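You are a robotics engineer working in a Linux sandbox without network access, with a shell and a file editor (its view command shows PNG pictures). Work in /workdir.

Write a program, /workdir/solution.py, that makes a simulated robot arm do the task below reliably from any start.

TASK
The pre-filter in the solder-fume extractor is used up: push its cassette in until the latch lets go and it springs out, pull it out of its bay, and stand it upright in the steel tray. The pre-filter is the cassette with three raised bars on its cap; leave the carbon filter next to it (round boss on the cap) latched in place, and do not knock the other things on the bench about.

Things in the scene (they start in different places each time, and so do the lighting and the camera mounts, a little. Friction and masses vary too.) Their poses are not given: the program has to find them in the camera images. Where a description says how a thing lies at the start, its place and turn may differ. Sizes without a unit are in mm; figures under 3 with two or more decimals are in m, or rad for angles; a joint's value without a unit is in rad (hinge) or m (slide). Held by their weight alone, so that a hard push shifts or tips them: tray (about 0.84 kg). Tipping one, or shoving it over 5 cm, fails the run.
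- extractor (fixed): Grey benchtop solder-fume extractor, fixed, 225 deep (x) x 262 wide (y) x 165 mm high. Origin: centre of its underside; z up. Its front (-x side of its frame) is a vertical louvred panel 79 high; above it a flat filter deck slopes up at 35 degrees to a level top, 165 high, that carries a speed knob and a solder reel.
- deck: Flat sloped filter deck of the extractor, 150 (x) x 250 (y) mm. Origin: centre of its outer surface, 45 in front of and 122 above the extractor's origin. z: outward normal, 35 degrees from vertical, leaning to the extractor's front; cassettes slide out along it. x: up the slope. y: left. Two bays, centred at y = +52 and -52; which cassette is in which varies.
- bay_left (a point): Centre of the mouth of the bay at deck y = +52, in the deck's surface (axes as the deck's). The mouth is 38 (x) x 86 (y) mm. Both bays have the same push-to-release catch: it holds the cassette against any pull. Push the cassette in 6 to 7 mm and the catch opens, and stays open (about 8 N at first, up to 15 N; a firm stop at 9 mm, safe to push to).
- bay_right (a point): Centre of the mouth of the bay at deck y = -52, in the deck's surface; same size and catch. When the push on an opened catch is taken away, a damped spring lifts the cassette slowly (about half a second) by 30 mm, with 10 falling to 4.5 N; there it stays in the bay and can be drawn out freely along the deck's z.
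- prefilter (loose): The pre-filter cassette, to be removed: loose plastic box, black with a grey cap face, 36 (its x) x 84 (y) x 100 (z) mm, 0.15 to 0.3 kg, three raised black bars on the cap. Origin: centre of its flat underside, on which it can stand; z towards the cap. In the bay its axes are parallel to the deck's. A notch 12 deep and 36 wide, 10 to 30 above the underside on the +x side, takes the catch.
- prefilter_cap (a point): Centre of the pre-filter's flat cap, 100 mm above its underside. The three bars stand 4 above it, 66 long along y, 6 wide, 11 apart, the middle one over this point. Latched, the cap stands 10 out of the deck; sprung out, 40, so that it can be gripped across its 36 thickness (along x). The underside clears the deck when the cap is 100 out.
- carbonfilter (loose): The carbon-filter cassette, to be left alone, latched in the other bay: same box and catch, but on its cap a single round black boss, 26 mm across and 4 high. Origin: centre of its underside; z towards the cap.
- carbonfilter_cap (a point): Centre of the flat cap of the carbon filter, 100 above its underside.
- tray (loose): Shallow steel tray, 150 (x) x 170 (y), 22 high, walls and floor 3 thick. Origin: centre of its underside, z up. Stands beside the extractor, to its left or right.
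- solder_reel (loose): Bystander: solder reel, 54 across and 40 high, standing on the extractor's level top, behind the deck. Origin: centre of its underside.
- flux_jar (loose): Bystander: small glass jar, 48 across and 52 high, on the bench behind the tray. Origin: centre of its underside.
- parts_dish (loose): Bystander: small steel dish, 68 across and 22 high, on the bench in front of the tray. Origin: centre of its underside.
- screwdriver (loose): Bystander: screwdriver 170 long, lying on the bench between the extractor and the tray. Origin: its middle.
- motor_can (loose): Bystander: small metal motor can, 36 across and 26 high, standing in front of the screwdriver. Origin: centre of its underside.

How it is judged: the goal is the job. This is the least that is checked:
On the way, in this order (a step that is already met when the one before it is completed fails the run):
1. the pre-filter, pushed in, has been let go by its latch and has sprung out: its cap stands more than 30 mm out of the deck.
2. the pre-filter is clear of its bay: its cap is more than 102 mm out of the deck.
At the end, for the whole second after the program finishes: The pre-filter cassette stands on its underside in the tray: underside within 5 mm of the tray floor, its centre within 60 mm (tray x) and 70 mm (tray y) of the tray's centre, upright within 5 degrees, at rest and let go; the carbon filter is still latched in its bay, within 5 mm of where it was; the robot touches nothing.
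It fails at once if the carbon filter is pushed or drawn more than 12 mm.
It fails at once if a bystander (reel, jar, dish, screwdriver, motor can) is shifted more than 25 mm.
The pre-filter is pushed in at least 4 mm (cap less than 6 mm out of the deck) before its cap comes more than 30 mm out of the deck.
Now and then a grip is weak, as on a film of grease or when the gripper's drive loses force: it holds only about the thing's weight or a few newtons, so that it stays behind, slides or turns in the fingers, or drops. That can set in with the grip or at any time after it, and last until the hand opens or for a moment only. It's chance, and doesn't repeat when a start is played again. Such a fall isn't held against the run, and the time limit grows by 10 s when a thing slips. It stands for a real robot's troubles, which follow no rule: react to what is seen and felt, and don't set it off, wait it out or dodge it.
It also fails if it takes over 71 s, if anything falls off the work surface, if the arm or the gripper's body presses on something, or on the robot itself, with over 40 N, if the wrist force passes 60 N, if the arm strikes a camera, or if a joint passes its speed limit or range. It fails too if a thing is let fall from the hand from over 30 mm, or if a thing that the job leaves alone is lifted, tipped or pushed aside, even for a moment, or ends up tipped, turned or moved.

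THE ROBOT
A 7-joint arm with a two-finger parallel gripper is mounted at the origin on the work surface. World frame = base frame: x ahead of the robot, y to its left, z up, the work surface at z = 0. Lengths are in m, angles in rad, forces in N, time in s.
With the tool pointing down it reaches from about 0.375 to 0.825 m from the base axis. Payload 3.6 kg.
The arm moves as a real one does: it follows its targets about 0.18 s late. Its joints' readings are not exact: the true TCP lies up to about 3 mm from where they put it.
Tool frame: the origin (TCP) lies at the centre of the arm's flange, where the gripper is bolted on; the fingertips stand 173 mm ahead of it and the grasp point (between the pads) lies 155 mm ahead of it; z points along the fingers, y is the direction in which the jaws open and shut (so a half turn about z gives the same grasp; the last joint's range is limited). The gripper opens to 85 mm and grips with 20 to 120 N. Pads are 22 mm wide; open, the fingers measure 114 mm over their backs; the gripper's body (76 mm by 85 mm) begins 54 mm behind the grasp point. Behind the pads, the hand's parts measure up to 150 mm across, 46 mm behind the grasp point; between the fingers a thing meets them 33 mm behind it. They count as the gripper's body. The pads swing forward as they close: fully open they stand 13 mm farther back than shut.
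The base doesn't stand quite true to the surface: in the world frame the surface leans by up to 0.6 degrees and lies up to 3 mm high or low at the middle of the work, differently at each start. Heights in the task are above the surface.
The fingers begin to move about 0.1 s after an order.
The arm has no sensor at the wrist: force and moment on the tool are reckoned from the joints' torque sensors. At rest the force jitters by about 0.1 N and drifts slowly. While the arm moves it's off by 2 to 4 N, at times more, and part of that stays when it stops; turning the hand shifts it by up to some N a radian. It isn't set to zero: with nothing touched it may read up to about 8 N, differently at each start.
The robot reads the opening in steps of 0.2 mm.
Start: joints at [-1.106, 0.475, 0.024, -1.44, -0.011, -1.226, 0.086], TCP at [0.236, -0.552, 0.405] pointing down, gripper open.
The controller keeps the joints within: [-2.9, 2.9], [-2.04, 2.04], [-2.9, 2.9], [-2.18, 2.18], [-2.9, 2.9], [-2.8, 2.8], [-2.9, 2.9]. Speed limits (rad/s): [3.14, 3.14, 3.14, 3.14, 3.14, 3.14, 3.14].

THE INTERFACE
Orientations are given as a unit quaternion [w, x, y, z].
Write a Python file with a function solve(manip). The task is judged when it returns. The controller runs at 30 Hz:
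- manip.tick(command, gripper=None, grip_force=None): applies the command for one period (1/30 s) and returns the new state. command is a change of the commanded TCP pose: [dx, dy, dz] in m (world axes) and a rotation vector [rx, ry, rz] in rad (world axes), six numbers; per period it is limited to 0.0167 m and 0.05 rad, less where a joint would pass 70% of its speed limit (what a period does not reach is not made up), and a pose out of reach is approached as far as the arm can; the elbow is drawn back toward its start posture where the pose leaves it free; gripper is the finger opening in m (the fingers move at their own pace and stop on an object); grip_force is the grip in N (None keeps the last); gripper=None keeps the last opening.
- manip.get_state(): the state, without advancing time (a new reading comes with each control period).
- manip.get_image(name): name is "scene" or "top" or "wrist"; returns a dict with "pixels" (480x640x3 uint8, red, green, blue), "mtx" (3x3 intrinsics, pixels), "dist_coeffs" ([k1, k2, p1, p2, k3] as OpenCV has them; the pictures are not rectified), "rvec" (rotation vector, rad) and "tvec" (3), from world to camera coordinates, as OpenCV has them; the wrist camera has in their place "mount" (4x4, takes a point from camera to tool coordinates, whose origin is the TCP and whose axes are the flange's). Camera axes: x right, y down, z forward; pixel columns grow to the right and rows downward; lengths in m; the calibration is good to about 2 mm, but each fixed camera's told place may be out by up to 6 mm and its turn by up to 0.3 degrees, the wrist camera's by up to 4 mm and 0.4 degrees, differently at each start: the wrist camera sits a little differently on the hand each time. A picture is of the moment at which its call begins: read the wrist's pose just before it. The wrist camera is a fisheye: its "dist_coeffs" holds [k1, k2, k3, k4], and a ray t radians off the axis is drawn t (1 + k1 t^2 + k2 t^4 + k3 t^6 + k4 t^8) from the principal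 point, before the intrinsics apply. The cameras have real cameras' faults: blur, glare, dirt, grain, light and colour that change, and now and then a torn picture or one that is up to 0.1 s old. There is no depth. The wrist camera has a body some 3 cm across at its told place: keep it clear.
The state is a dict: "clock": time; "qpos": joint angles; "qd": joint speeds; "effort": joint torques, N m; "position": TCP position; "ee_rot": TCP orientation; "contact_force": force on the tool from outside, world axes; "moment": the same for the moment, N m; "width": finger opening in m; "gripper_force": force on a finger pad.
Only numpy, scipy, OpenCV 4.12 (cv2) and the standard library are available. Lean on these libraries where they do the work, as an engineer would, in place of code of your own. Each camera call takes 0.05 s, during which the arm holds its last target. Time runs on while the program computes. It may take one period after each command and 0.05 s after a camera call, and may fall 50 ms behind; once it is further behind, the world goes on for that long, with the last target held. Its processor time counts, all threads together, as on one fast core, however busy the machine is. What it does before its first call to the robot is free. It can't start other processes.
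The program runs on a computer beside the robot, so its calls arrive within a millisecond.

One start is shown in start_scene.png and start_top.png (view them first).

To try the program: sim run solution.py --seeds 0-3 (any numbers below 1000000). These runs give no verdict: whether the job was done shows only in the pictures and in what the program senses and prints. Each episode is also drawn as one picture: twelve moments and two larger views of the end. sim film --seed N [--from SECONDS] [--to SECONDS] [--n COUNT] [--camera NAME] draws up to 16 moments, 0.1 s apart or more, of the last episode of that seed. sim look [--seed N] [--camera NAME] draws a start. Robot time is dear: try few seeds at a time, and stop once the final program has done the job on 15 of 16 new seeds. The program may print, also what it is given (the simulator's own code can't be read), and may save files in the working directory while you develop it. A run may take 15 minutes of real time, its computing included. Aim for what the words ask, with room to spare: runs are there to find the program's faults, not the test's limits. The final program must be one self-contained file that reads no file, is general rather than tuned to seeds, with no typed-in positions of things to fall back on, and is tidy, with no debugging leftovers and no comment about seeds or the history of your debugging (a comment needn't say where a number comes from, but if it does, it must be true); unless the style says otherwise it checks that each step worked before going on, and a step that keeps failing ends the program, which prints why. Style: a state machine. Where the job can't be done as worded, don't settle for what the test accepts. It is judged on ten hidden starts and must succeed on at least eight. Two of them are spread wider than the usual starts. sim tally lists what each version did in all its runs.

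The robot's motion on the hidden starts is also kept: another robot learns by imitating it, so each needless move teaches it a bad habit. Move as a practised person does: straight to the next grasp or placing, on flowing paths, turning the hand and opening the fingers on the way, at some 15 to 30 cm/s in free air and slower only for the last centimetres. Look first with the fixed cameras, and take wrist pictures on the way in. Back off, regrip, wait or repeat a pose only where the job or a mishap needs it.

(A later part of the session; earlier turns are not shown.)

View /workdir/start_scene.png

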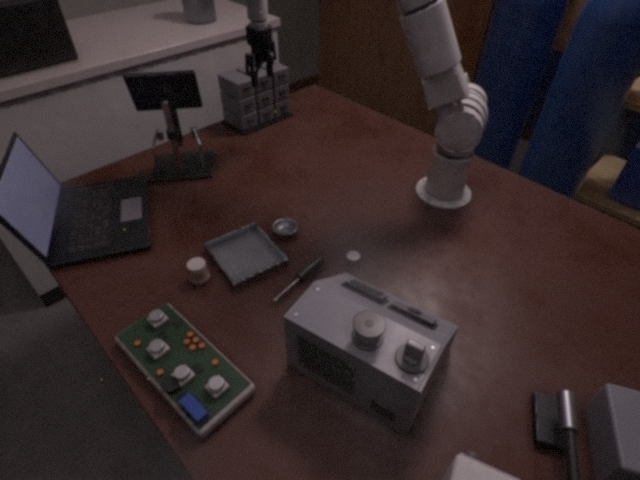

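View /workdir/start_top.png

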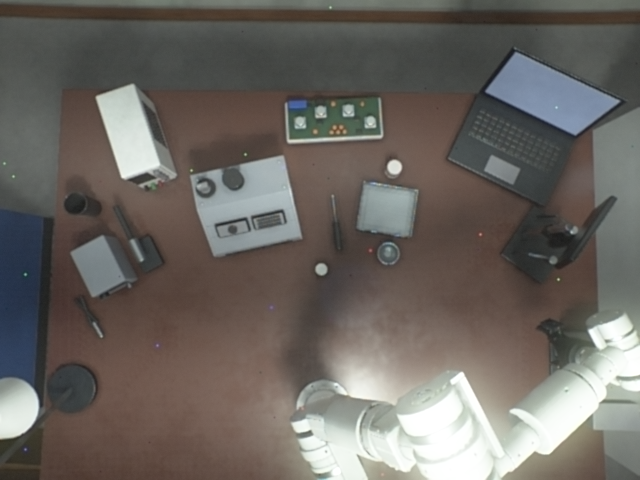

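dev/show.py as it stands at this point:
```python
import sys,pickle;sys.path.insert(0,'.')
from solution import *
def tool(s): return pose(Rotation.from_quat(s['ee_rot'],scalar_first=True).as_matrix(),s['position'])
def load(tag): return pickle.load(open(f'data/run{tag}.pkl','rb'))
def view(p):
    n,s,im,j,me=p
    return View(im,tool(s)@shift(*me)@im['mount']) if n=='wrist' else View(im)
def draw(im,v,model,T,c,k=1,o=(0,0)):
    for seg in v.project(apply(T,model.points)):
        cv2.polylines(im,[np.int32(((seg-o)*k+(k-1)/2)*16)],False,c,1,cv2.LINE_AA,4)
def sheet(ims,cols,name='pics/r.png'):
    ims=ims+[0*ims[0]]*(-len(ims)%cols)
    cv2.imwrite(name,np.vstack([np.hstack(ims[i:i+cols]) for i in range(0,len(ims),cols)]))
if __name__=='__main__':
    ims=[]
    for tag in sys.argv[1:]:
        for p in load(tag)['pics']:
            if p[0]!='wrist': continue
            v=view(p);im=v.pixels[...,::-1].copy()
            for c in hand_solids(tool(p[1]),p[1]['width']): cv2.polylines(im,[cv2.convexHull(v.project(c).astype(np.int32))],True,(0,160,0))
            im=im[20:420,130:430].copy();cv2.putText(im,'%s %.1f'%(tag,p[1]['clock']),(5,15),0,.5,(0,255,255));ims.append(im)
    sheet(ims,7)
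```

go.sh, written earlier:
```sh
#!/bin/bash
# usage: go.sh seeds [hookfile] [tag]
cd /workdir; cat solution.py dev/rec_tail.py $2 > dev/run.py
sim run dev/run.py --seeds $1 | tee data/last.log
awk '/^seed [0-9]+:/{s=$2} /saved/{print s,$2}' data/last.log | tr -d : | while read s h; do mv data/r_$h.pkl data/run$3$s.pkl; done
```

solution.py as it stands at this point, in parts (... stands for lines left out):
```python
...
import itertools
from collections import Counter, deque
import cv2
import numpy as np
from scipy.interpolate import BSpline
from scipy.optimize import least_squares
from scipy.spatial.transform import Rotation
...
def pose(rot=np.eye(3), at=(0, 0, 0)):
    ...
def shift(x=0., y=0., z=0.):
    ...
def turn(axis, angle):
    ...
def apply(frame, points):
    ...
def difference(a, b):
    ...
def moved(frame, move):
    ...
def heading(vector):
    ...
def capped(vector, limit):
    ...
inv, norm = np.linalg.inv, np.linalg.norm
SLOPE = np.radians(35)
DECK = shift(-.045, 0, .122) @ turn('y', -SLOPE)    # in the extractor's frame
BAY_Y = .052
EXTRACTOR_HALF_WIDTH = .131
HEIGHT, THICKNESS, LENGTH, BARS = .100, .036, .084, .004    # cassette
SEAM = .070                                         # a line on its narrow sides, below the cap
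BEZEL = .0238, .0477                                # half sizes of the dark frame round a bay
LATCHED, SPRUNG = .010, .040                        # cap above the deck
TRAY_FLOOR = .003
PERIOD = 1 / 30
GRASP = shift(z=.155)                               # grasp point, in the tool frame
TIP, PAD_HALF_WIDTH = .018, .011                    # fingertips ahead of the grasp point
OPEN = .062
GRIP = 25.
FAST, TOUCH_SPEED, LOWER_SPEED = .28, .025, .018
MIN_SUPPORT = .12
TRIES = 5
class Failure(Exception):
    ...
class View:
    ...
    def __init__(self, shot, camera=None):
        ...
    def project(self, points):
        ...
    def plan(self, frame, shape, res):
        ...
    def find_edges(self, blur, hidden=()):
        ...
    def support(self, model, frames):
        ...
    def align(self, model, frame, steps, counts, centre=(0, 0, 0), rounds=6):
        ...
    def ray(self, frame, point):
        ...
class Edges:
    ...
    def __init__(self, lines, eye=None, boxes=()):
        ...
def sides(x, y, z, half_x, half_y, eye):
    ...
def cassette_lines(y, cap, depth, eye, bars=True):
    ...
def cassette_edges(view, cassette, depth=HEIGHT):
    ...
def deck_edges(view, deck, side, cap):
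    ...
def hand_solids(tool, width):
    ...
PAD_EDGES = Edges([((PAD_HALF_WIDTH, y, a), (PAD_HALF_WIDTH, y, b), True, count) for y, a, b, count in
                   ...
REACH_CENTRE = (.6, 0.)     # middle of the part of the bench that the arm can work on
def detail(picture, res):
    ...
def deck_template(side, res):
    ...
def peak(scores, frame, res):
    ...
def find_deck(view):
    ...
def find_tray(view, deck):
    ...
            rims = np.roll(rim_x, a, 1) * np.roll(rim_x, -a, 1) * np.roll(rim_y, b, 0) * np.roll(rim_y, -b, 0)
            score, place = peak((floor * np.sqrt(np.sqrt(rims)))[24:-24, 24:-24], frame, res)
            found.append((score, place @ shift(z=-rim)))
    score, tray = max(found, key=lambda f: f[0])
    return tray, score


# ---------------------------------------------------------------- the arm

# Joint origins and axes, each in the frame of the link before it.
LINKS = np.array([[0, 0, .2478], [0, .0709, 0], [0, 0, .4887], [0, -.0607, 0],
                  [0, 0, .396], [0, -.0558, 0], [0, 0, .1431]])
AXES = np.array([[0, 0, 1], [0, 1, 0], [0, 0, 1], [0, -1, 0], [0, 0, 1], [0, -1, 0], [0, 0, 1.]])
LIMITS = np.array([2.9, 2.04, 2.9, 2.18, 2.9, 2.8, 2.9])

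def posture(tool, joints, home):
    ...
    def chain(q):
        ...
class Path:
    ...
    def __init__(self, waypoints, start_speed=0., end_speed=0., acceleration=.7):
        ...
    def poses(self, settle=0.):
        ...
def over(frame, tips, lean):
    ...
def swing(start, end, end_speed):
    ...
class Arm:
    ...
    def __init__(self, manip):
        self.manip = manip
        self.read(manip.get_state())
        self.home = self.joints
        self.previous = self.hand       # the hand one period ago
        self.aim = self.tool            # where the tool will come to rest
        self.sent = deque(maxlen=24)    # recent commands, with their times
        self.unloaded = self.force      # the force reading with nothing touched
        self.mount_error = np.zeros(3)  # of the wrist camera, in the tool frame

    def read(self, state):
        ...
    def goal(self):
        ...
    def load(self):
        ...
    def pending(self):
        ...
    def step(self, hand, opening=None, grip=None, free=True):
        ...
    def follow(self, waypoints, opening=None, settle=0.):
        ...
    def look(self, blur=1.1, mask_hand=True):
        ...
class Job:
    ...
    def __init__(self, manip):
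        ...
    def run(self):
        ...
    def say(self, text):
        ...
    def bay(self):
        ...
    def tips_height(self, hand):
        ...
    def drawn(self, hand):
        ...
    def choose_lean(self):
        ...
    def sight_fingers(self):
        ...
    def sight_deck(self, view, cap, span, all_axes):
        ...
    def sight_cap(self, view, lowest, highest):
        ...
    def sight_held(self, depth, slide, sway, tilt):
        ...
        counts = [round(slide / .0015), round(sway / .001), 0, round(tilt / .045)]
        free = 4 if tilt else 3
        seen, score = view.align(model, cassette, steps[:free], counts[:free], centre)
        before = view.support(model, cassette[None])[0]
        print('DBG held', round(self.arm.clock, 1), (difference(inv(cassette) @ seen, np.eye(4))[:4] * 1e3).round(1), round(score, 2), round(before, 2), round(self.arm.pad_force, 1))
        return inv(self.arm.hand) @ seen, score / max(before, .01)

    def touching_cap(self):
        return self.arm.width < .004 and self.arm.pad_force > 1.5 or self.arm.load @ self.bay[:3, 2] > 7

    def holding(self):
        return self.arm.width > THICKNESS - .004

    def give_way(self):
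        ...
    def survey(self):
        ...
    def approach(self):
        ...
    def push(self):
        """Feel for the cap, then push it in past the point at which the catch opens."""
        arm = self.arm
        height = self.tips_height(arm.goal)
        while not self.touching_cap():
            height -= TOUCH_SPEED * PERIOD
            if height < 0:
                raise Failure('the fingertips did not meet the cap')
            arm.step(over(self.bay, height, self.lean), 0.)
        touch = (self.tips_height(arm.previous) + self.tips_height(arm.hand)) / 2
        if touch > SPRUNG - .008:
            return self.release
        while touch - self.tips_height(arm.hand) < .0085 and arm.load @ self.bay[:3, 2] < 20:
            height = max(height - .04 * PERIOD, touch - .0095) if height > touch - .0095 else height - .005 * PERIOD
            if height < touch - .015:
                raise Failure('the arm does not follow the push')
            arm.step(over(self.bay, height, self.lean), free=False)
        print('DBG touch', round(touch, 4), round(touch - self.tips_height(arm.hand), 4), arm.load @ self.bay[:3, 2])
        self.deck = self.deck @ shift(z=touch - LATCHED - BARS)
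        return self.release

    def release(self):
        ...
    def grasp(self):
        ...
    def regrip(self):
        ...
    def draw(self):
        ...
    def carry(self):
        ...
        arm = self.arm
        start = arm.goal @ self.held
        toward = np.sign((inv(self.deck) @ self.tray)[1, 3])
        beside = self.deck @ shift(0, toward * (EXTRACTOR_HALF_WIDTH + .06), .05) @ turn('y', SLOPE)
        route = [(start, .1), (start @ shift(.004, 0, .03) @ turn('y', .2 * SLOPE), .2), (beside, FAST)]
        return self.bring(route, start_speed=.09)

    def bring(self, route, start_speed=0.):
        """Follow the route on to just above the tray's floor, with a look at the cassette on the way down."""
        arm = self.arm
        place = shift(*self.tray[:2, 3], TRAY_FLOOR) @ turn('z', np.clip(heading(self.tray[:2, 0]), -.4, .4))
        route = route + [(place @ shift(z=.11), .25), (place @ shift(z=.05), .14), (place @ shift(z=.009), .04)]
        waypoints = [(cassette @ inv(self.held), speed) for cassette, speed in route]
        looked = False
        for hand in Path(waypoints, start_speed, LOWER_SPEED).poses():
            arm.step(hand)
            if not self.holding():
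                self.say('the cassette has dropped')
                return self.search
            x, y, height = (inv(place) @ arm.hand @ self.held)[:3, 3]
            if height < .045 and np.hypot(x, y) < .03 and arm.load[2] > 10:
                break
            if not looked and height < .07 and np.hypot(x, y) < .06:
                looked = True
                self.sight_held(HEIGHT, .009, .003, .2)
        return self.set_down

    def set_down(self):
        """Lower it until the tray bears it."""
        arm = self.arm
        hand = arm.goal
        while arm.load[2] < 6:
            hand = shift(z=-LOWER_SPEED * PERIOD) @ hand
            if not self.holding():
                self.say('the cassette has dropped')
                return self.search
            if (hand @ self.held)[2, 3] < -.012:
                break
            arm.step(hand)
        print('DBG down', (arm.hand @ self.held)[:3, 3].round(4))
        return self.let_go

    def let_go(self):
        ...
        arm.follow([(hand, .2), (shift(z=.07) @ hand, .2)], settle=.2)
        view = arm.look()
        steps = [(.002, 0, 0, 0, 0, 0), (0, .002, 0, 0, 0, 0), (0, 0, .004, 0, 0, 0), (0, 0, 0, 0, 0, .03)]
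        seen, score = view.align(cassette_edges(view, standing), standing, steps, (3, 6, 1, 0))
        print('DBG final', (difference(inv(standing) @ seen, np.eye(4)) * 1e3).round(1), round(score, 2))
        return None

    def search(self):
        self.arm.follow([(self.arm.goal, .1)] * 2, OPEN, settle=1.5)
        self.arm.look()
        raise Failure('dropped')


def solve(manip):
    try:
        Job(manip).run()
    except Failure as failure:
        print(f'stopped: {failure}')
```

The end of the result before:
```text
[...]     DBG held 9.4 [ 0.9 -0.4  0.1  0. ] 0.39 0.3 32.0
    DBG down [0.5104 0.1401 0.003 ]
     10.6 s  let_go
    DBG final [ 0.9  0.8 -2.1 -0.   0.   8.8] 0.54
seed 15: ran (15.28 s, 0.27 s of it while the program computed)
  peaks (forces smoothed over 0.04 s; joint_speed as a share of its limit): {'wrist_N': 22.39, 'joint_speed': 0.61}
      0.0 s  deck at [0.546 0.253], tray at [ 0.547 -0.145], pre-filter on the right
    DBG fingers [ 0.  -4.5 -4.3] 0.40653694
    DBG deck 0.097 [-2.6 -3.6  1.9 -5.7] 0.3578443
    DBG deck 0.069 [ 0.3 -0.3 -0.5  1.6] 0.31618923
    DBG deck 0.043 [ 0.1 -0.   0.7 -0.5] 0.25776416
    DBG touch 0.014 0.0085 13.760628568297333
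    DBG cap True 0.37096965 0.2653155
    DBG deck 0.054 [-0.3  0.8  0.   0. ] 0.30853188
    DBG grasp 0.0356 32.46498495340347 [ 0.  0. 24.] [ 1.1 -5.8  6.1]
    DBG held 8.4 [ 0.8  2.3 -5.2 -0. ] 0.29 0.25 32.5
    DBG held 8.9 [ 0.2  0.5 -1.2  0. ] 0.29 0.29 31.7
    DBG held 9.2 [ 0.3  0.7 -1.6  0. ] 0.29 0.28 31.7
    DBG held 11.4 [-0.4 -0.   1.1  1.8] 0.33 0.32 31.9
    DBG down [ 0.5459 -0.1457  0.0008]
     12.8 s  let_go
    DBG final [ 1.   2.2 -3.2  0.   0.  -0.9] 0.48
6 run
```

```bash
cd /workdir; python3 - <<'E'
s=open('solution.py').read()
a=s.index("    def search(self):");b=s.index("def solve(")
s=s[:a]+'''    def search(self):
        arm = self.arm
        arm.follow([(arm.goal, FAST)] + swing(shift(z=.1) @ arm.goal, arm.start, FAST), OPEN, settle=.3)
        arm.manip.get_image('top'), arm.manip.get_image('scene')
        raise Failure('dropped')


'''+s[b:]
s=s.replace("self.home = self.joints\n","self.home, self.start = self.joints, self.hand\n")
open('solution.py','w').write(s)
E
cat > dev/hook_drop.py <<'E'
def HOOK(r):
    import hashlib
    tick=r.tick;st={}
    def t(c,g=None,f=None):
        j=r.job
        if j.held is not None and 'done' not in st:
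            if 'frac' not in st:
                st['frac']=(int(hashlib.md5(j.tray.tobytes()).hexdigest()[:4],16)%100)/100
                st['frac']=FRAC(st['frac']);st['d0']=norm((j.bay-j.tray)[:2,3]);print('HOOK frac',st['frac'])
            p=(j.arm.hand@j.held)[:3,3]
            if 't0' not in st and j.drawn(j.arm.hand)>.02 or 't0' not in st and p[2]<.1 and norm(p[:2]-j.bay[:2,3])>.15: st['out']=1
            if 't0' not in st and 'out' in st and 1-norm(p[:2]-j.tray[:2,3])/st['d0']>st['frac']-.1:
                st['t0']=j.arm.clock;print('HOOK drop at',p.round(3))
            if 't0' in st:
                g=.038 if j.arm.clock<st['t0']+.3 else 0.
                if g==0: st['done']=1
        return tick(c,g,f)
    r.tick=t
FRAC=lambda u:u*1.05
E
dev/go.sh 0-7 dev/hook_drop.py d | grep -E "^seed|HOOK|drop|stopped|peaks"
```

```text
seed 0: ran (15.65 s, 0.27 s of it while the program computed)
  peaks (forces smoothed over 0.04 s; joint_speed as a share of its limit): {'wrist_N': 14.9, 'joint_speed': 0.4}
    HOOK frac 0.42000000000000004
    HOOK drop at [0.487 0.12  0.163]
     11.2 s  the cassette has dropped
    stopped: dropped
seed 1: ran (14.62 s, 0.28 s of it while the program computed)
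  peaks (forces smoothed over 0.04 s; joint_speed as a share of its limit): {'wrist_N': 13.46, 'joint_speed': 0.37}
    HOOK frac 0.5355000000000001
    HOOK drop at [0.49  0.001 0.152]
      9.2 s  the cassette has dropped
    stopped: dropped
seed 2: ran (14.79 s, 0.28 s of it while the program computed)
  peaks (forces smoothed over 0.04 s; joint_speed as a share of its limit): {'wrist_N': 18.17, 'joint_speed': 0.66}
    HOOK frac 0.35700000000000004
    HOOK drop at [0.464 0.055 0.157]
     10.3 s  the cassette has dropped
    stopped: dropped
seed 3: ran (14.18 s, 0.27 s of it while the program computed)
  peaks (forces smoothed over 0.04 s; joint_speed as a share of its limit): {'wrist_N': 13.75, 'joint_speed': 0.45}
    HOOK frac 0.399
    HOOK drop at [ 0.472 -0.04   0.154]
      9.0 s  the cassette has dropped
    stopped: dropped
seed 4: ran (18.09 s, 0.29 s of it while the program computed)
  peaks (forces smoothed over 0.04 s; joint_speed as a share of its limit): {'wrist_N': 12.83, 'joint_speed': 0.6}
    HOOK frac 0.756
    HOOK drop at [ 0.577 -0.155  0.135]
     14.0 s  the cassette has dropped
    stopped: dropped
seed 5: ran (15.16 s, 0.28 s of it while the program computed)
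  peaks (forces smoothed over 0.04 s; joint_speed as a share of its limit): {'wrist_N': 13.22, 'joint_speed': 0.5}
    HOOK frac 0.7140000000000001
    HOOK drop at [0.574 0.058 0.138]
      9.5 s  the cassette has dropped
    stopped: dropped
seed 6: ran (15.43 s, 0.28 s of it while the program computed)
  peaks (forces smoothed over 0.04 s; joint_speed as a share of its limit): {'wrist_N': 13.27, 'joint_speed': 0.68}
    HOOK frac 0.5670000000000001
    HOOK drop at [ 0.552 -0.011  0.15 ]
     10.7 s  the cassette has dropped
    stopped: dropped
seed 7: ran (14.95 s, 0.27 s of it while the program computed)
  peaks (forces smoothed over 0.04 s; joint_speed as a share of its limit): {'wrist_N': 13.4, 'joint_speed': 0.5}
    HOOK frac 0.504
    HOOK drop at [0.542 0.03  0.153]
      9.3 s  the cassette has dropped
    stopped: dropped
seed 0 drawn, picture: /workdir/pics/film_49_0.png
seed 1 drawn, picture: /workdir/pics/film_49_1.png
seed 2 drawn, picture: /workdir/pics/film_49_2.png
seed 3 drawn, picture: /workdir/pics/film_49_3.png
seed 4 drawn, picture: /workdir/pics/film_49_4.png
seed 5 drawn, picture: /workdir/pics/film_49_5.png
seed 6 drawn, picture: /workdir/pics/film_49_6.png
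seed 7 drawn, picture: /workdir/pics/film_49_7.png
```

```bash
cd /workdir; cat > dev/t12.py <<'E'
from show import *
ims=[]
for tag in sys.argv[1:]:
    P=load(tag)['pics'];t=[p for p in P if p[0]=='top'][1];s=[p for p in P if p[0]=='scene'][0]
    a=cv2.resize(t[2]['pixels'][140:340,170:490,::-1],None,fx=1.5,fy=1.5,interpolation=cv2.INTER_CUBIC)
    b=s[2]['pixels'][150:450,60:540,::-1];b=(255*(b/255.)**.6).astype(np.uint8)
    cv2.putText(a,tag,(5,15),0,.5,(0,255,255));ims+=[a,b]
sheet(ims,4)
E
python3 dev/t12.py d0 d1 d2 d3 d4 d5 d6 d7
```

View /workdir/pics/r.png

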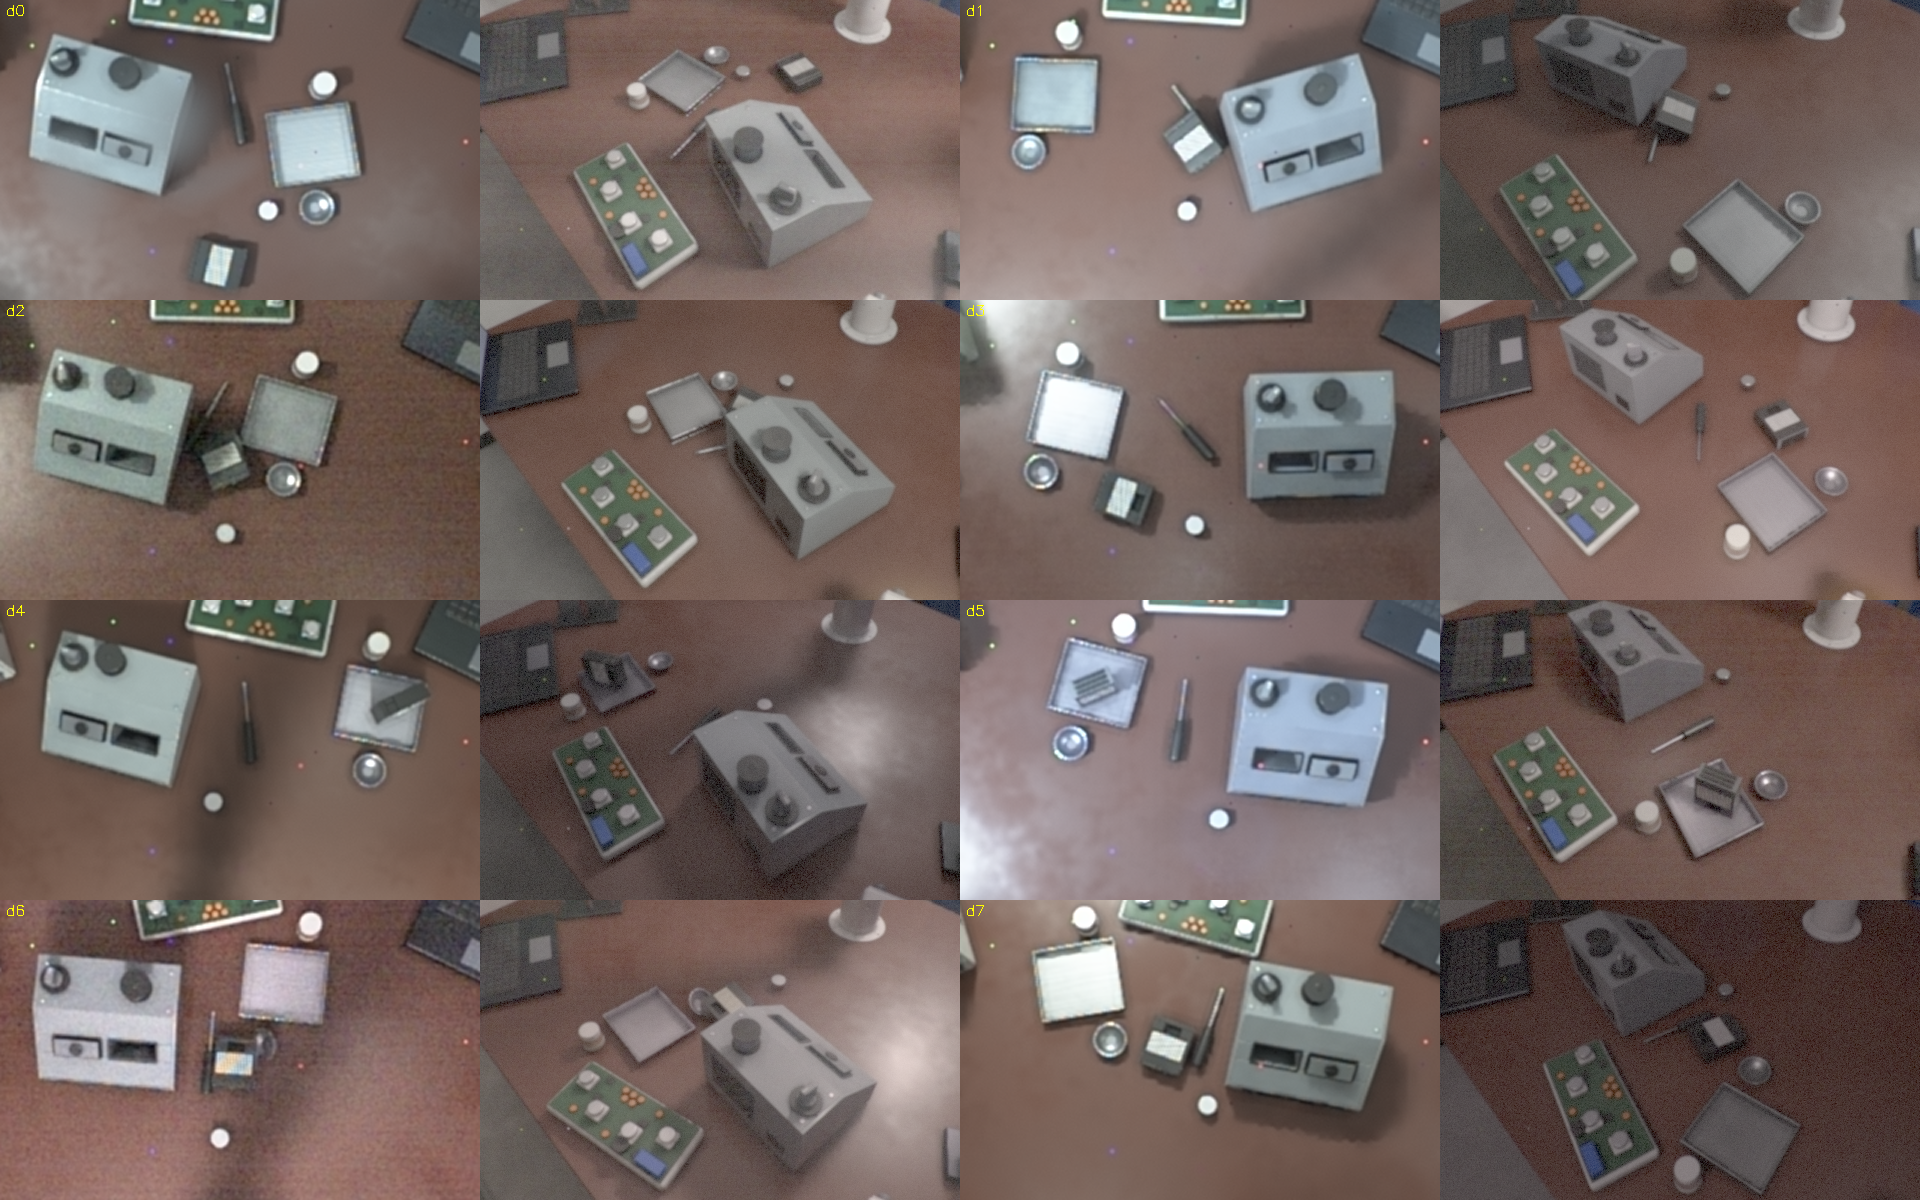

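```bash
cd /workdir; python3 - <<'E'
s=open('solution.py').read()
s=s.replace('''        self.deck = self.deck @ shift(z=touch - LATCHED - BARS)
''','''        if self.deck_sighted:   # the cap's felt height shows the camera's error along its line of sight
            sight = capped(TIP_SIGHT, 1.)
            error = sight * np.clip((touch - LATCHED - BARS) / (self.bay[:3, 2] @ arm.tool[:3, :3] @ sight), -.007, .007)
            arm.mount_error += error
            self.deck, self.deck_sighted = shift(*arm.tool[:3, :3] @ error) @ self.deck, False
''') if False else s
s=s.replace('''                looked = True
                self.sight_held(HEIGHT, .009, .003, .2)
''','''                looked = True
                if self.shifted_in_hand():
                    return self.realign
''')
s=s.replace('''    def set_down(self):''','''    def realign(self):
        """Go on from here, with the cassette as it now sits in the hand."""
        return self.bring([(self.arm.goal @ self.held, .15)], approach=False)

    def set_down(self):''')
s=s.replace('''    def bring(self, route, start_speed=0.):''','''    def bring(self, route, start_speed=0., approach=True):''')
s=s.replace('''        route = route + [(place @ shift(z=.11), .25), (place @ shift(z=.05), .14), (place @ shift(z=.009), .04)]
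''','''        if approach:
            route = route + [(place @ shift(z=.10), .25)]
        route = route + [(place @ shift(z=.045), .14), (place @ shift(z=.009), .04)]
''')
s=s.replace("looked = False\n        for hand in Path(waypoints","looked = not approach\n        for hand in Path(waypoints")
s=s.replace("if not looked and height < .07 and np.hypot(x, y) < .06:","if not looked and height < .085 and np.hypot(x, y) < .09:")
s=s.replace('''    def touching_cap(self):''','''    def shifted_in_hand(self):
        """Whether the cassette has slid or turned in the fingers; if so, its place in the hand is updated."""
        def far(seen, gain):
            move = difference(inv(self.held_seen) @ seen, np.eye(4))
            return gain > 1.3 and (abs(move[2]) > .006 or abs(move[3]) > .08)

        if not far(*self.sight_held(HEIGHT, .009, .003, .2)):
            return False
        seen, gain = self.sight_held(HEIGHT, .027, .008, .45)
        if not far(seen, gain):
            return False
        self.say('the cassette has shifted in the fingers')
        self.held, self.held_seen = seen @ inv(self.held_seen) @ self.held, seen
        return True

    def touching_cap(self):''')
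open('solution.py','w').write(s)
E
dev/go.sh 100-107 | grep -v -E "s  (survey|approach|push|release|grasp|draw|carry|set_down|let_go)$|saved|printed|drawn|DBG (deck|fing)"
```

```text
seed 100: ran (18.55 s, 0.25 s of it while the program computed)
  peaks (forces smoothed over 0.04 s; joint_speed as a share of its limit): {'wrist_N': 13.3, 'joint_speed': 0.38}
      0.0 s  deck at [0.555 0.231], tray at [ 0.56  -0.228], pre-filter on the left
    DBG touch 0.0155 0.0087 12.692724795631888
    DBG cap True 0.37409273 0.2964956
    DBG grasp 0.0356 32.40867733955383 [ 0. -0. 24.] [-3.6 -1.3  0.9]
    DBG held 8.7 [-0.2  1.3 -2.   0. ] 0.26 0.15 32.4
    DBG held 9.2 [  0.3  -0.7 -20.7  -0. ] 0.21 0.04 12.8
      9.2 s  the cassette stays behind in the fingers
      9.2 s  regrip
    DBG cap False 0.47955242 0.21330266
    DBG grasp 0.0356 32.63834774494171 [-0. -0. 24.] [-2.6 -2.1 -0.6]
    DBG held 11.3 [-0.3  1.4 -1.5  0. ] 0.25 0.14 32.6
    DBG held 11.8 [ 0.2  0.8 -2.1  0. ] 0.26 0.25 31.8
    DBG held 12.1 [ 0.3  0.8 -1.8  0. ] 0.27 0.26 31.8
    DBG held 14.8 [ 0.4 -1.4  1.1 -8. ] 0.32 0.3 32.1
    DBG down [ 0.559  -0.2285  0.0041]
    DBG final [ 0.9  2.1 -5.3  0.   0.   0. ] 0.5
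seed 101: ran (13.47 s, 0.25 s of it while the program computed)
  peaks (forces smoothed over 0.04 s; joint_speed as a share of its limit): {'wrist_N': 14.24, 'joint_speed': 0.35}
      0.0 s  deck at [ 0.507 -0.203], tray at [0.508 0.213], pre-filter on the right
    DBG touch 0.0155 0.0086 14.869699383720139
    DBG cap True 0.4151871 0.24541804
    DBG grasp 0.0356 32.525174617767334 [-0.   0.  25.9] [-1.1  0.2  1.4]
    DBG held 6.3 [-0.2  1.  -1.6 -0. ] 0.28 0.26 32.5
    DBG held 6.8 [-0.  -0.3  0.1  0. ] 0.29 0.28 31.8
    DBG held 7.1 [-0.3 -0.9  0.8 -0. ] 0.29 0.28 31.7
    DBG held 9.6 [ 0.6 -0.3 -0.9 -6.2] 0.4 0.37 31.8
    DBG down [0.5096 0.207  0.001 ]
    DBG final [ 0.1  1.7 -2.6  0.   0.   8.6] 0.61
seed 102: ran (15.19 s, 0.24 s of it while the program computed)
  peaks (forces smoothed over 0.04 s; joint_speed as a share of its limit): {'wrist_N': 15.62, 'joint_speed': 0.68}
      0.0 s  deck at [0.515 0.238], tray at [ 0.506 -0.322], pre-filter on the right
    DBG touch 0.0182 0.0087 14.728563072266587
    DBG cap True 0.20037521 0.18134299
    DBG grasp 0.0356 32.19883918762207 [ 0. -0. 24.] [-0.  -3.5  6.2]
    DBG held 7.9 [ 0.4  0.9 -3.6  0. ] 0.21 0.17 32.2
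    DBG held 8.4 [ 0.1  1.  -2.7  0. ] 0.2 0.19 31.4
    DBG held 8.7 [ 0.4  1.2 -3.3 -0. ] 0.21 0.2 31.5
    DBG held 11.4 [-0.1  0.6 -3.2 -4.3] 0.25 0.23 31.4
    DBG down [ 0.505  -0.3228  0.0015]
    DBG final [ 0.3  1.7 -6.6  0.  -0.  -8.2] 0.38
seed 103: ran (13.56 s, 0.24 s of it while the program computed)
  peaks (forces smoothed over 0.04 s; joint_speed as a share of its limit): {'wrist_N': 14.63, 'joint_speed': 0.53}
      0.0 s  deck at [ 0.548 -0.24 ], tray at [0.505 0.31 ], pre-filter on the left
    DBG touch 0.0161 0.0086 14.780465149942469
    DBG cap True 0.48008135 0.3370733
    DBG grasp 0.0356 32.53420293331146 [ 0.  0. 24.] [-3.2  0.1  2.3]
    DBG held 6.3 [-0.   0.4 -3.1  0. ] 0.28 0.21 32.5
    DBG held 6.8 [ 0.2  0.5 -1.4  0. ] 0.3 0.28 31.8
    DBG held 7.1 [-0.   0.3 -0.9 -0. ] 0.28 0.27 31.9
    DBG held 9.8 [ 0.9 -0.3 -2.4 -8. ] 0.31 0.26 31.9
    DBG down [0.5048 0.3095 0.0026]
    DBG final [ 0.5  0.9 -5.5  0.   0.   7. ] 0.47
seed 104: ran (15.9 s, 0.28 s of it while the program computed)
  peaks (forces smoothed over 0.04 s; joint_speed as a share of its limit): {'wrist_N': 12.54, 'joint_speed': 0.38}
      0.0 s  deck at [0.552 0.243], tray at [ 0.528 -0.259], pre-filter on the left
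    DBG touch 0.0162 0.0085 13.43170006018307
    DBG cap False 0.54594684 0.25710556
    DBG grasp 0.0356 32.88819372653961 [-0.  0. 24.] [-1.   1.2 -0.6]
    DBG held 8.7 [ 0.8  1.8 -4.1  0. ] 0.32 0.26 32.9
    DBG held 9.2 [ 0.2  0.5 -1.2 -0. ] 0.32 0.32 32.2
    DBG held 9.5 [ 0.1  0.7 -0.6 -0. ] 0.32 0.31 32.2
    DBG held 12.3 [  0.3  -1.8  -5.9 -32.6] 0.42 0.31 29.4
    DBG down [ 0.5281 -0.2581  0.0065]
    DBG final [ 0.3  0.2 -7.2  0.   0.   1.2] 0.67
seed 105: ran (14.62 s, 0.27 s of it while the program computed)
  peaks (forces smoothed over 0.04 s; joint_speed as a share of its limit): {'wrist_N': 18.23, 'joint_speed': 0.47}
      0.0 s  deck at [0.553 0.256], tray at [ 0.485 -0.208], pre-filter on the right
    DBG touch 0.0152 0.0086 11.129608711849121
    DBG cap True 0.37583104 0.26246616
    DBG grasp 0.0356 32.68478751182556 [ 0. -0. 24.] [-4.  -1.3  2.2]
    DBG held 8.1 [-0.6  2.6 -3.6 -0. ] 0.3 0.14 32.7
    DBG held 8.6 [0. 0. 0. 0.] 0.3 0.3 31.9
    DBG held 8.9 [ 0.3  0.6 -0.8  0. ] 0.29 0.29 31.9
    DBG held 11.2 [  0.3  -2.4   4.2 -11.9] 0.34 0.27 32.0
    DBG down [ 0.4836 -0.2084  0.0082]
    DBG final [ 0.1  1.8 -4.1 -0.  -0.  -0. ] 0.45
seed 106: ran (13.37 s, 0.28 s of it while the program computed)
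  peaks (forces smoothed over 0.04 s; joint_speed as a share of its limit): {'wrist_N': 14.74, 'joint_speed': 0.44}
      0.0 s  deck at [ 0.555 -0.246], tray at [0.653 0.253], pre-filter on the right
    DBG touch 0.0157 0.0086 13.678632186502137
    DBG cap True 0.37907618 0.36145127
    DBG grasp 0.0356 32.253050208091736 [-0.  0. 24.] [-1.7  1.3  1.5]
    DBG held 6.1 [ 0.6  1.3 -5.6  0. ] 0.3 0.26 32.3
    DBG held 6.6 [ 0.2  0.2 -0.6  0. ] 0.31 0.3 31.6
    DBG held 7.0 [ 0.3  0.3 -0.8 -0. ] 0.32 0.31 31.6
    DBG held 9.8 [-0.1 -1.2  0.2 -9. ] 0.37 0.36 31.7
    DBG down [0.6524 0.2529 0.0068]
    DBG final [ 0.   0.4 -2.6 -0.  -0.  -4.1] 0.51
seed 107: ran (15.55 s, 0.23 s of it while the program computed)
  peaks (forces smoothed over 0.04 s; joint_speed as a share of its limit): {'wrist_N': 13.85, 'joint_speed': 0.44}
      0.0 s  deck at [0.545 0.21 ], tray at [ 0.497 -0.303], pre-filter on the left
    DBG touch 0.0167 0.0086 15.53841994334189
    DBG cap True 0.36392862 0.20135674
    DBG grasp 0.0356 32.49954164028168 [ 0.  0. 24.] [-2.1 -5.4  3.7]
    DBG held 8.3 [ 0.3  2.9 -5.2  0. ] 0.27 0.11 32.5
    DBG held 8.8 [ 0.5  1.4 -4.  -0. ] 0.28 0.27 31.9
    DBG held 9.1 [ 0.5  1.6 -4.3 -0. ] 0.29 0.27 31.8
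    DBG held 11.9 [  0.5  -2.   -1.4 -22.9] 0.38 0.31 31.9
    DBG down [ 0.4964 -0.3032  0.0058]
    DBG final [ 1.   2.  -6.   0.  -0.   2.9] 0.53
8 run
```

```bash
cd /workdir; python3 - <<'E'
import sys,glob;sys.path.insert(0,'dev')
from show import *
for t,a,b in (('100',8.4,9.4),('104',8.6,13.5)):
    d=load(t);print(t,' '.join('%.2f:%.1f/%.1f'%(s['clock'],s['gripper_force'],s['width']*1e3) for s,*_ in d['log'] if a<s['clock']<b))
for f in sorted(glob.glob('data/run[0-9]*.pkl')):
    d=pickle.load(open(f,'rb'));F=np.array([s['gripper_force'] for s,c,g,_ in d['log'] if .0345<s['width']<.0362])[2:-3];print(f[8:-4],F.min().round(1),end=' | ')
E
```

```text
100 8.42:0.0/58.6 8.45:0.0/53.8 8.48:0.0/48.8 8.52:0.0/43.8 8.55:0.0/38.8 8.58:32.3/35.6 8.62:32.4/35.6 8.65:32.4/35.6 8.73:32.2/35.6 8.77:32.4/35.6 8.80:31.9/35.6 8.83:31.6/35.6 8.87:25.4/35.6 8.90:20.7/35.8 8.93:19.4/35.8 8.97:18.3/35.8 9.00:17.2/35.8 9.03:15.9/35.8 9.07:14.9/35.8 9.10:14.9/35.8 9.13:13.7/35.8 9.17:12.8/35.8 9.25:18.2/35.2 9.28:18.7/35.1 9.32:18.8/34.5 9.35:0.0/38.1 9.38:0.0/42.9
104 8.62:32.6/35.6 8.65:32.9/35.6 8.73:32.7/35.6 8.77:32.7/35.6 8.80:32.6/35.6 8.83:32.5/35.6 8.87:32.1/35.6 8.90:32.1/35.6 8.93:32.1/35.6 8.97:32.2/35.6 9.00:32.2/35.6 9.03:32.2/35.6 9.07:32.2/35.6 9.10:32.2/35.6 9.13:32.2/35.6 9.17:32.2/35.6 9.25:32.2/35.6 9.28:32.2/35.6 9.32:32.2/35.6 9.35:32.2/35.6 9.38:32.2/35.6 9.42:32.2/35.6 9.45:32.2/35.6 9.48:32.2/35.6 9.57:32.2/35.6 9.60:32.2/35.6 9.63:32.2/35.6 9.67:32.2/35.6 9.70:32.2/35.6 9.73:32.3/35.6 9.77:32.3/35.6 9.80:32.3/35.6 9.83:32.3/35.6 9.87:32.3/35.6 9.90:32.3/35.6 9.93:32.3/35.6 9.97:32.3/35.6 10.00:32.3/35.6 10.03:32.3/35.6 10.07:32.3/35.6 10.10:32.3/35.6 10.13:32.3/35.6 10.17:32.3/35.6 10.20:32.3/35.6 10.23:32.3/35.6 10.27:32.3/35.6 10.30:32.3/35.6 10.33:32.3/35.6 10.37:32.3/35.6 10.40:32.3/35.6 10.43:32.3/35.6 10.47:32.3/35.6 10.50:32.3/35.6 10.53:32.3/35.6 10.57:32.3/35.6 10.60:32.3/35.6 10.63:32.3/35.6 10.67:32.3/35.6 10.70:32.3/35.6 10.73:32.3/35.6 10.77:32.3/35.6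 10.80:32.3/35.6 10.83:32.3/35.6 10.87:32.3/35.6 10.90:32.3/35.6 10.93:32.3/35.6 10.97:32.3/35.6 11.00:32.3/35.6 11.03:32.3/35.6 11.07:32.3/35.6 11.10:32.3/35.6 11.13:32.3/35.6 11.17:32.3/35.6 11.20:32.3/35.6 11.23:32.3/35.6 11.27:32.3/35.6 11.30:32.3/35.6 11.33:32.3/35.6 11.37:32.3/35.6 11.40:32.3/35.6 11.43:32.3/35.6 11.47:32.3/35.6 11.50:32.3/35.6 11.53:32.3/35.6 11.57:32.3/35.6 11.60:32.3/35.6 11.63:31.5/35.6 11.67:29.7/35.6 11.70:29.4/35.6 11.73:29.4/35.6 11.77:29.4/35.6 11.80:29.4/35.6 11.83:29.4/35.6 11.87:29.4/35.6 11.90:29.4/35.6 11.93:29.4/35.6 11.97:29.4/35.6 12.00:29.4/35.6 12.03:29.4/35.6 12.07:29.4/35.6 12.10:29.4/35.6 12.13:29.4/35.6 12.17:29.4/35.6 12.20:29.4/35.6 12.23:29.4/35.6 12.27:29.4/35.6 12.30:29.4/35.6 12.38:29.4/35.6 12.42:29.4/35.6 12.45:29.4/35.6 12.48:29.4/35.6 12.52:29.4/35.6 12.55:29.4/35.6 12.58:29.4/35.6 12.62:29.4/35.6 12.65:29.4/35.6 12.68:29.4/35.6 12.72:29.4/35.6 12.75:29.4/35.6 12.78:29.4/35.6 12.82:29.4/35.6 12.85:29.4/35.6 12.88:29.4/35.6 12.92:29.4/35.6 12.95:29.4/35.6 12.98:29.4/35.6 13.02:29.4/35.6 13.05:29.4/35.6 13.08:29.4/35.6 13.12:29.4/35.6 13.15:29.4/35.6 13.18:29.4/35.6 13.22:29.4/35.6 13.25:29.4/35.6 13.28:29.4/35.6 13.32:29.4/35.6 13.35:29.4/35.6 13.38:29.4/35.6 13.42:29.4/35.6 13.45:30.3/35.6 13.48:30.6/35.6
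0 28.1 | 1 19.6 | 10 31.5 | 100 12.8 | 101 31.7 | 102 31.3 | 103 31.8 | 104 29.4 | 105 31.8 | 106 31.6 | 107 31.7 | 11 31.0 | 12 32.0 | 13 31.7 | 14 31.6 | 15 31.7 | 2 29.7 | 3 27.7 | 4 29.8 | 5 28.6 | 6 28.9 | 7 27.8 | 8 28.8 | 9 28.7 |
```

```bash
cd /workdir; cat > dev/t13.py <<'E'
from show import *
ims=[]
def change(a,b):
    la,lb=(np.log(cv2.GaussianBlur(v.pixels.astype(np.float32),None,1.2)+20) for v in (a,b))
    d=la-lb;d-=cv2.blur(d,(151,151))
    return np.abs(d).max(2)
for tag in sys.argv[1:]:
    P=load(tag)['pics'];t=[p for p in P if p[0]=='top'];a,b=View(t[0][2]),View(t[1][2]);j=t[1][3]
    d=change(a,b);s=cv2.blur(np.minimum(d,.4),(25,25));bay=j['deck']@shift(y=j['side']*.052)
    cv2.circle(s,b.project(bay[:3,3]).astype(int),22,0,-1);s[350:]=0
    _,v,_,(c,r)=cv2.minMaxLoc(s);print(tag,v,c,r)
    ims.append(np.vstack([cv2.resize(b.pixels[r-35:r+35,c-35:c+35,::-1],(240,240),interpolation=cv2.INTER_CUBIC),cv2.resize(np.uint8(np.clip(d*500,0,255))[100:400,170:470],(240,240))[...,None].repeat(3,2)]))
sheet(ims,8)
E
python3 dev/t13.py d0 d1 d2 d3 d4 d5 d6 d7; sim film --seed 3 --from 8.7 --to 9.9 --n 6 --camera wrist
```

View /workdir/pics/r.png

```text
d0 0.35558077692985535 323 317
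d1 0.3357544243335724 330 234
d2 0.36577722430229187 319 249
d3 0.36798015236854553 287 278
d4 0.3450831174850464 431 205
d5 0.2947986125946045 261 199
d6 0.3691070079803467 326 240
d7 0.3634926676750183 308 245
picture: /workdir/pics/part_0_3.png
```

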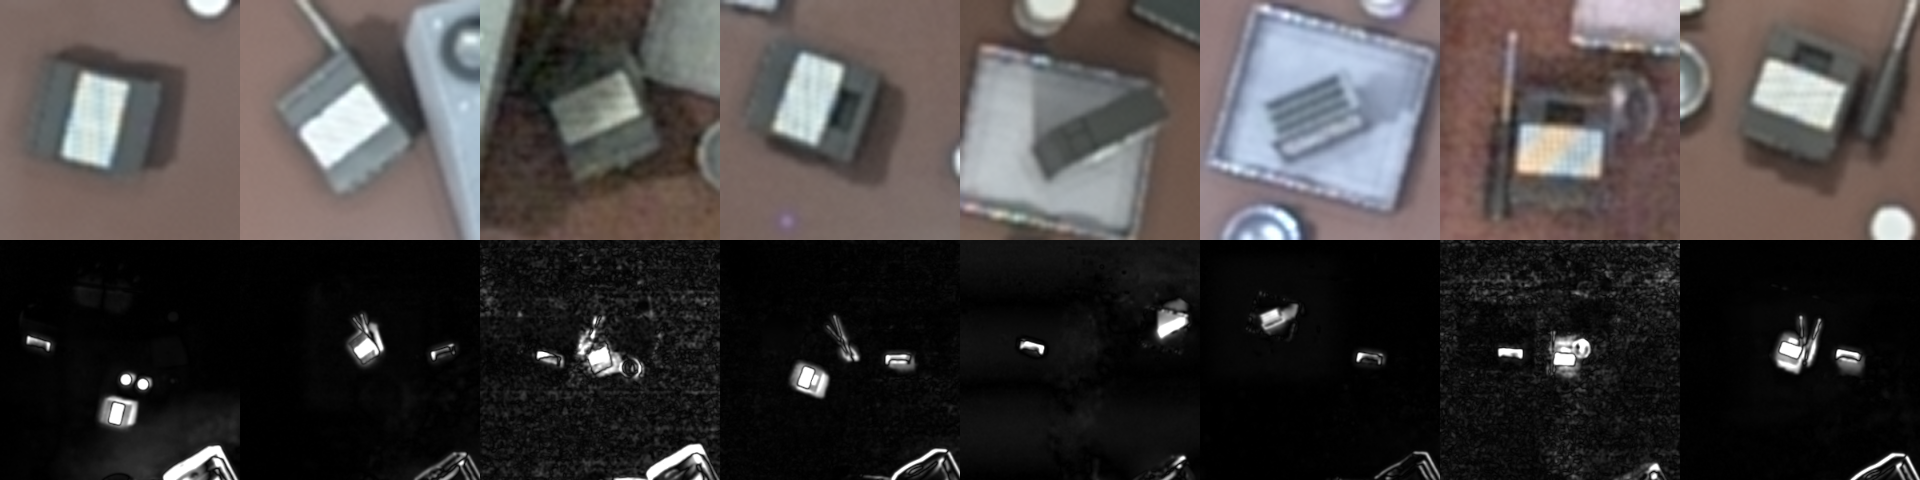

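```bash
cd /workdir; python3 - <<'E'
s=open('solution.py').read()
a=s.index("    def search(self):");b=s.index("def solve(")
s=s[:a]+'''    def search(self):
        arm = self.arm
        arm.follow([(arm.goal, FAST)] + swing(shift(z=.1) @ arm.goal, arm.start, FAST), OPEN, settle=.3)
        spot = find_change(self.overview, View(arm.manip.get_image('top')), self.bay)
        arm.follow(swing(arm.goal, over(shift(spot[0], spot[1] + .03), .2, 0), FAST), .085, settle=.4)
        arm.look()
        raise Failure('dropped')


'''+s[b:]
s=s.replace('''# ---------------------------------------------------------------- the arm
''','''def find_change(before, after, bay):
    """The place on the bench where two top pictures differ most, apart from the emptied bay."""
    frame, res, shape = shift(*REACH_CENTRE, THICKNESS), .004, (256, 176)
    change = np.log(after.plan(frame, shape, res) + 20) - np.log(before.plan(frame, shape, res) + 20)
    change = cv2.GaussianBlur(change * np.float32([1, 6, 6]), None, 1)
    change = np.abs(change - cv2.blur(change, (121, 121))).max(2)
    eye = after.camera[:3, 3]
    mouth = eye + (bay[:3, 3] - eye) * (eye[2] - THICKNESS) / (eye[2] - bay[2, 3])
    cv2.circle(change, (apply(inv(frame), mouth)[:2] / res + np.array(shape[::-1]) / 2).astype(int), 14, 0, -1)
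    return peak(cv2.blur(np.minimum(change, .4), (21, 21))[:, 6:-6], frame, res)[1][:2, 3]


# ---------------------------------------------------------------- the arm
''')
s=s.replace("place @ shift(z=.10), .25","place @ shift(z=.09), .25")
open('solution.py','w').write(s)
E
python3 - <<'E'
import sys;sys.path.insert(0,'/workdir/dev')
import os;os.chdir('/workdir')
from show import *
for tag in 'd0 d1 d2 d3 d4 d5 d6 d7'.split():
    P=load(tag)['pics'];t=[p for p in P if p[0]=='top'];a,b=View(t[0][2]),View(t[1][2]);j=t[1][3]
    x=find_change(a,b,j['deck']@shift(y=j['side']*.052));print(tag,x,b.project(np.r_[x,.036]))
E
cat dev/hook_drop.py > dev/hook2.py; echo 'FRAC=lambda u:.35+.6*u' >> dev/hook2.py
dev/go.sh 16-21 dev/hook2.py d | grep -E "^seed.*ran|HOOK|stopped"
cat > dev/t14.py <<'E'
from show import *
ims=[]
for tag in sys.argv[1:]:
    p=load(tag)['pics'][-1];im=(255*(p[2]['pixels'][...,::-1]/255.)**.7).astype(np.uint8)
    im=cv2.resize(im[100:330,170:430],None,fx=2.5,fy=2.5,interpolation=cv2.INTER_CUBIC);cv2.putText(im,tag,(5,15),0,.5,(0,255,255));ims.append(im)
sheet(ims,3)
E
python3 dev/t14.py d16 d17 d18 d19 d20 d21
```

View /workdir/pics/r.png

```text
d0 [ 0.314 -0.01 ] [322.10858 315.22168]
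d1 [ 0.546 -0.006] [325.1246  235.42038]
d2 [ 0.506 -0.018] [324.0083 250.7584]
d3 [0.402 0.126] [284.28006 275.94632]
d4 [ 0.65  -0.326] [431.3892  204.88058]
d5 [0.65 0.17] [262.3123 199.3442]
d6 [ 0.534 -0.026] [326.0057  241.15057]
d7 [0.514 0.058] [306.95505 245.33847]
seed 16: ran (23.52 s, 0.82 s of it while the program computed)
    HOOK frac 0.896
    HOOK drop at [0.486 0.175 0.112]
    stopped: dropped
seed 17: ran (18.64 s, 0.26 s of it while the program computed)
    HOOK frac 0.46399999999999997
    HOOK drop at [0.517 0.044 0.159]
    stopped: dropped
seed 18: ran (17.05 s, 0.27 s of it while the program computed)
    HOOK frac 0.44599999999999995
    HOOK drop at [ 0.553 -0.1    0.16 ]
    stopped: dropped
seed 19: ran (25.99 s, 0.29 s of it while the program computed)
    HOOK frac 0.6859999999999999
    stopped: the step "release" keeps failing
seed 20: ran (18.45 s, 0.27 s of it while the program computed)
    HOOK frac 0.6379999999999999
    HOOK drop at [0.487 0.072 0.137]
    stopped: dropped
seed 21: ran (19.17 s, 0.27 s of it while the program computed)
    HOOK frac 0.854
    HOOK drop at [0.488 0.    0.135]
    stopped: dropped
```

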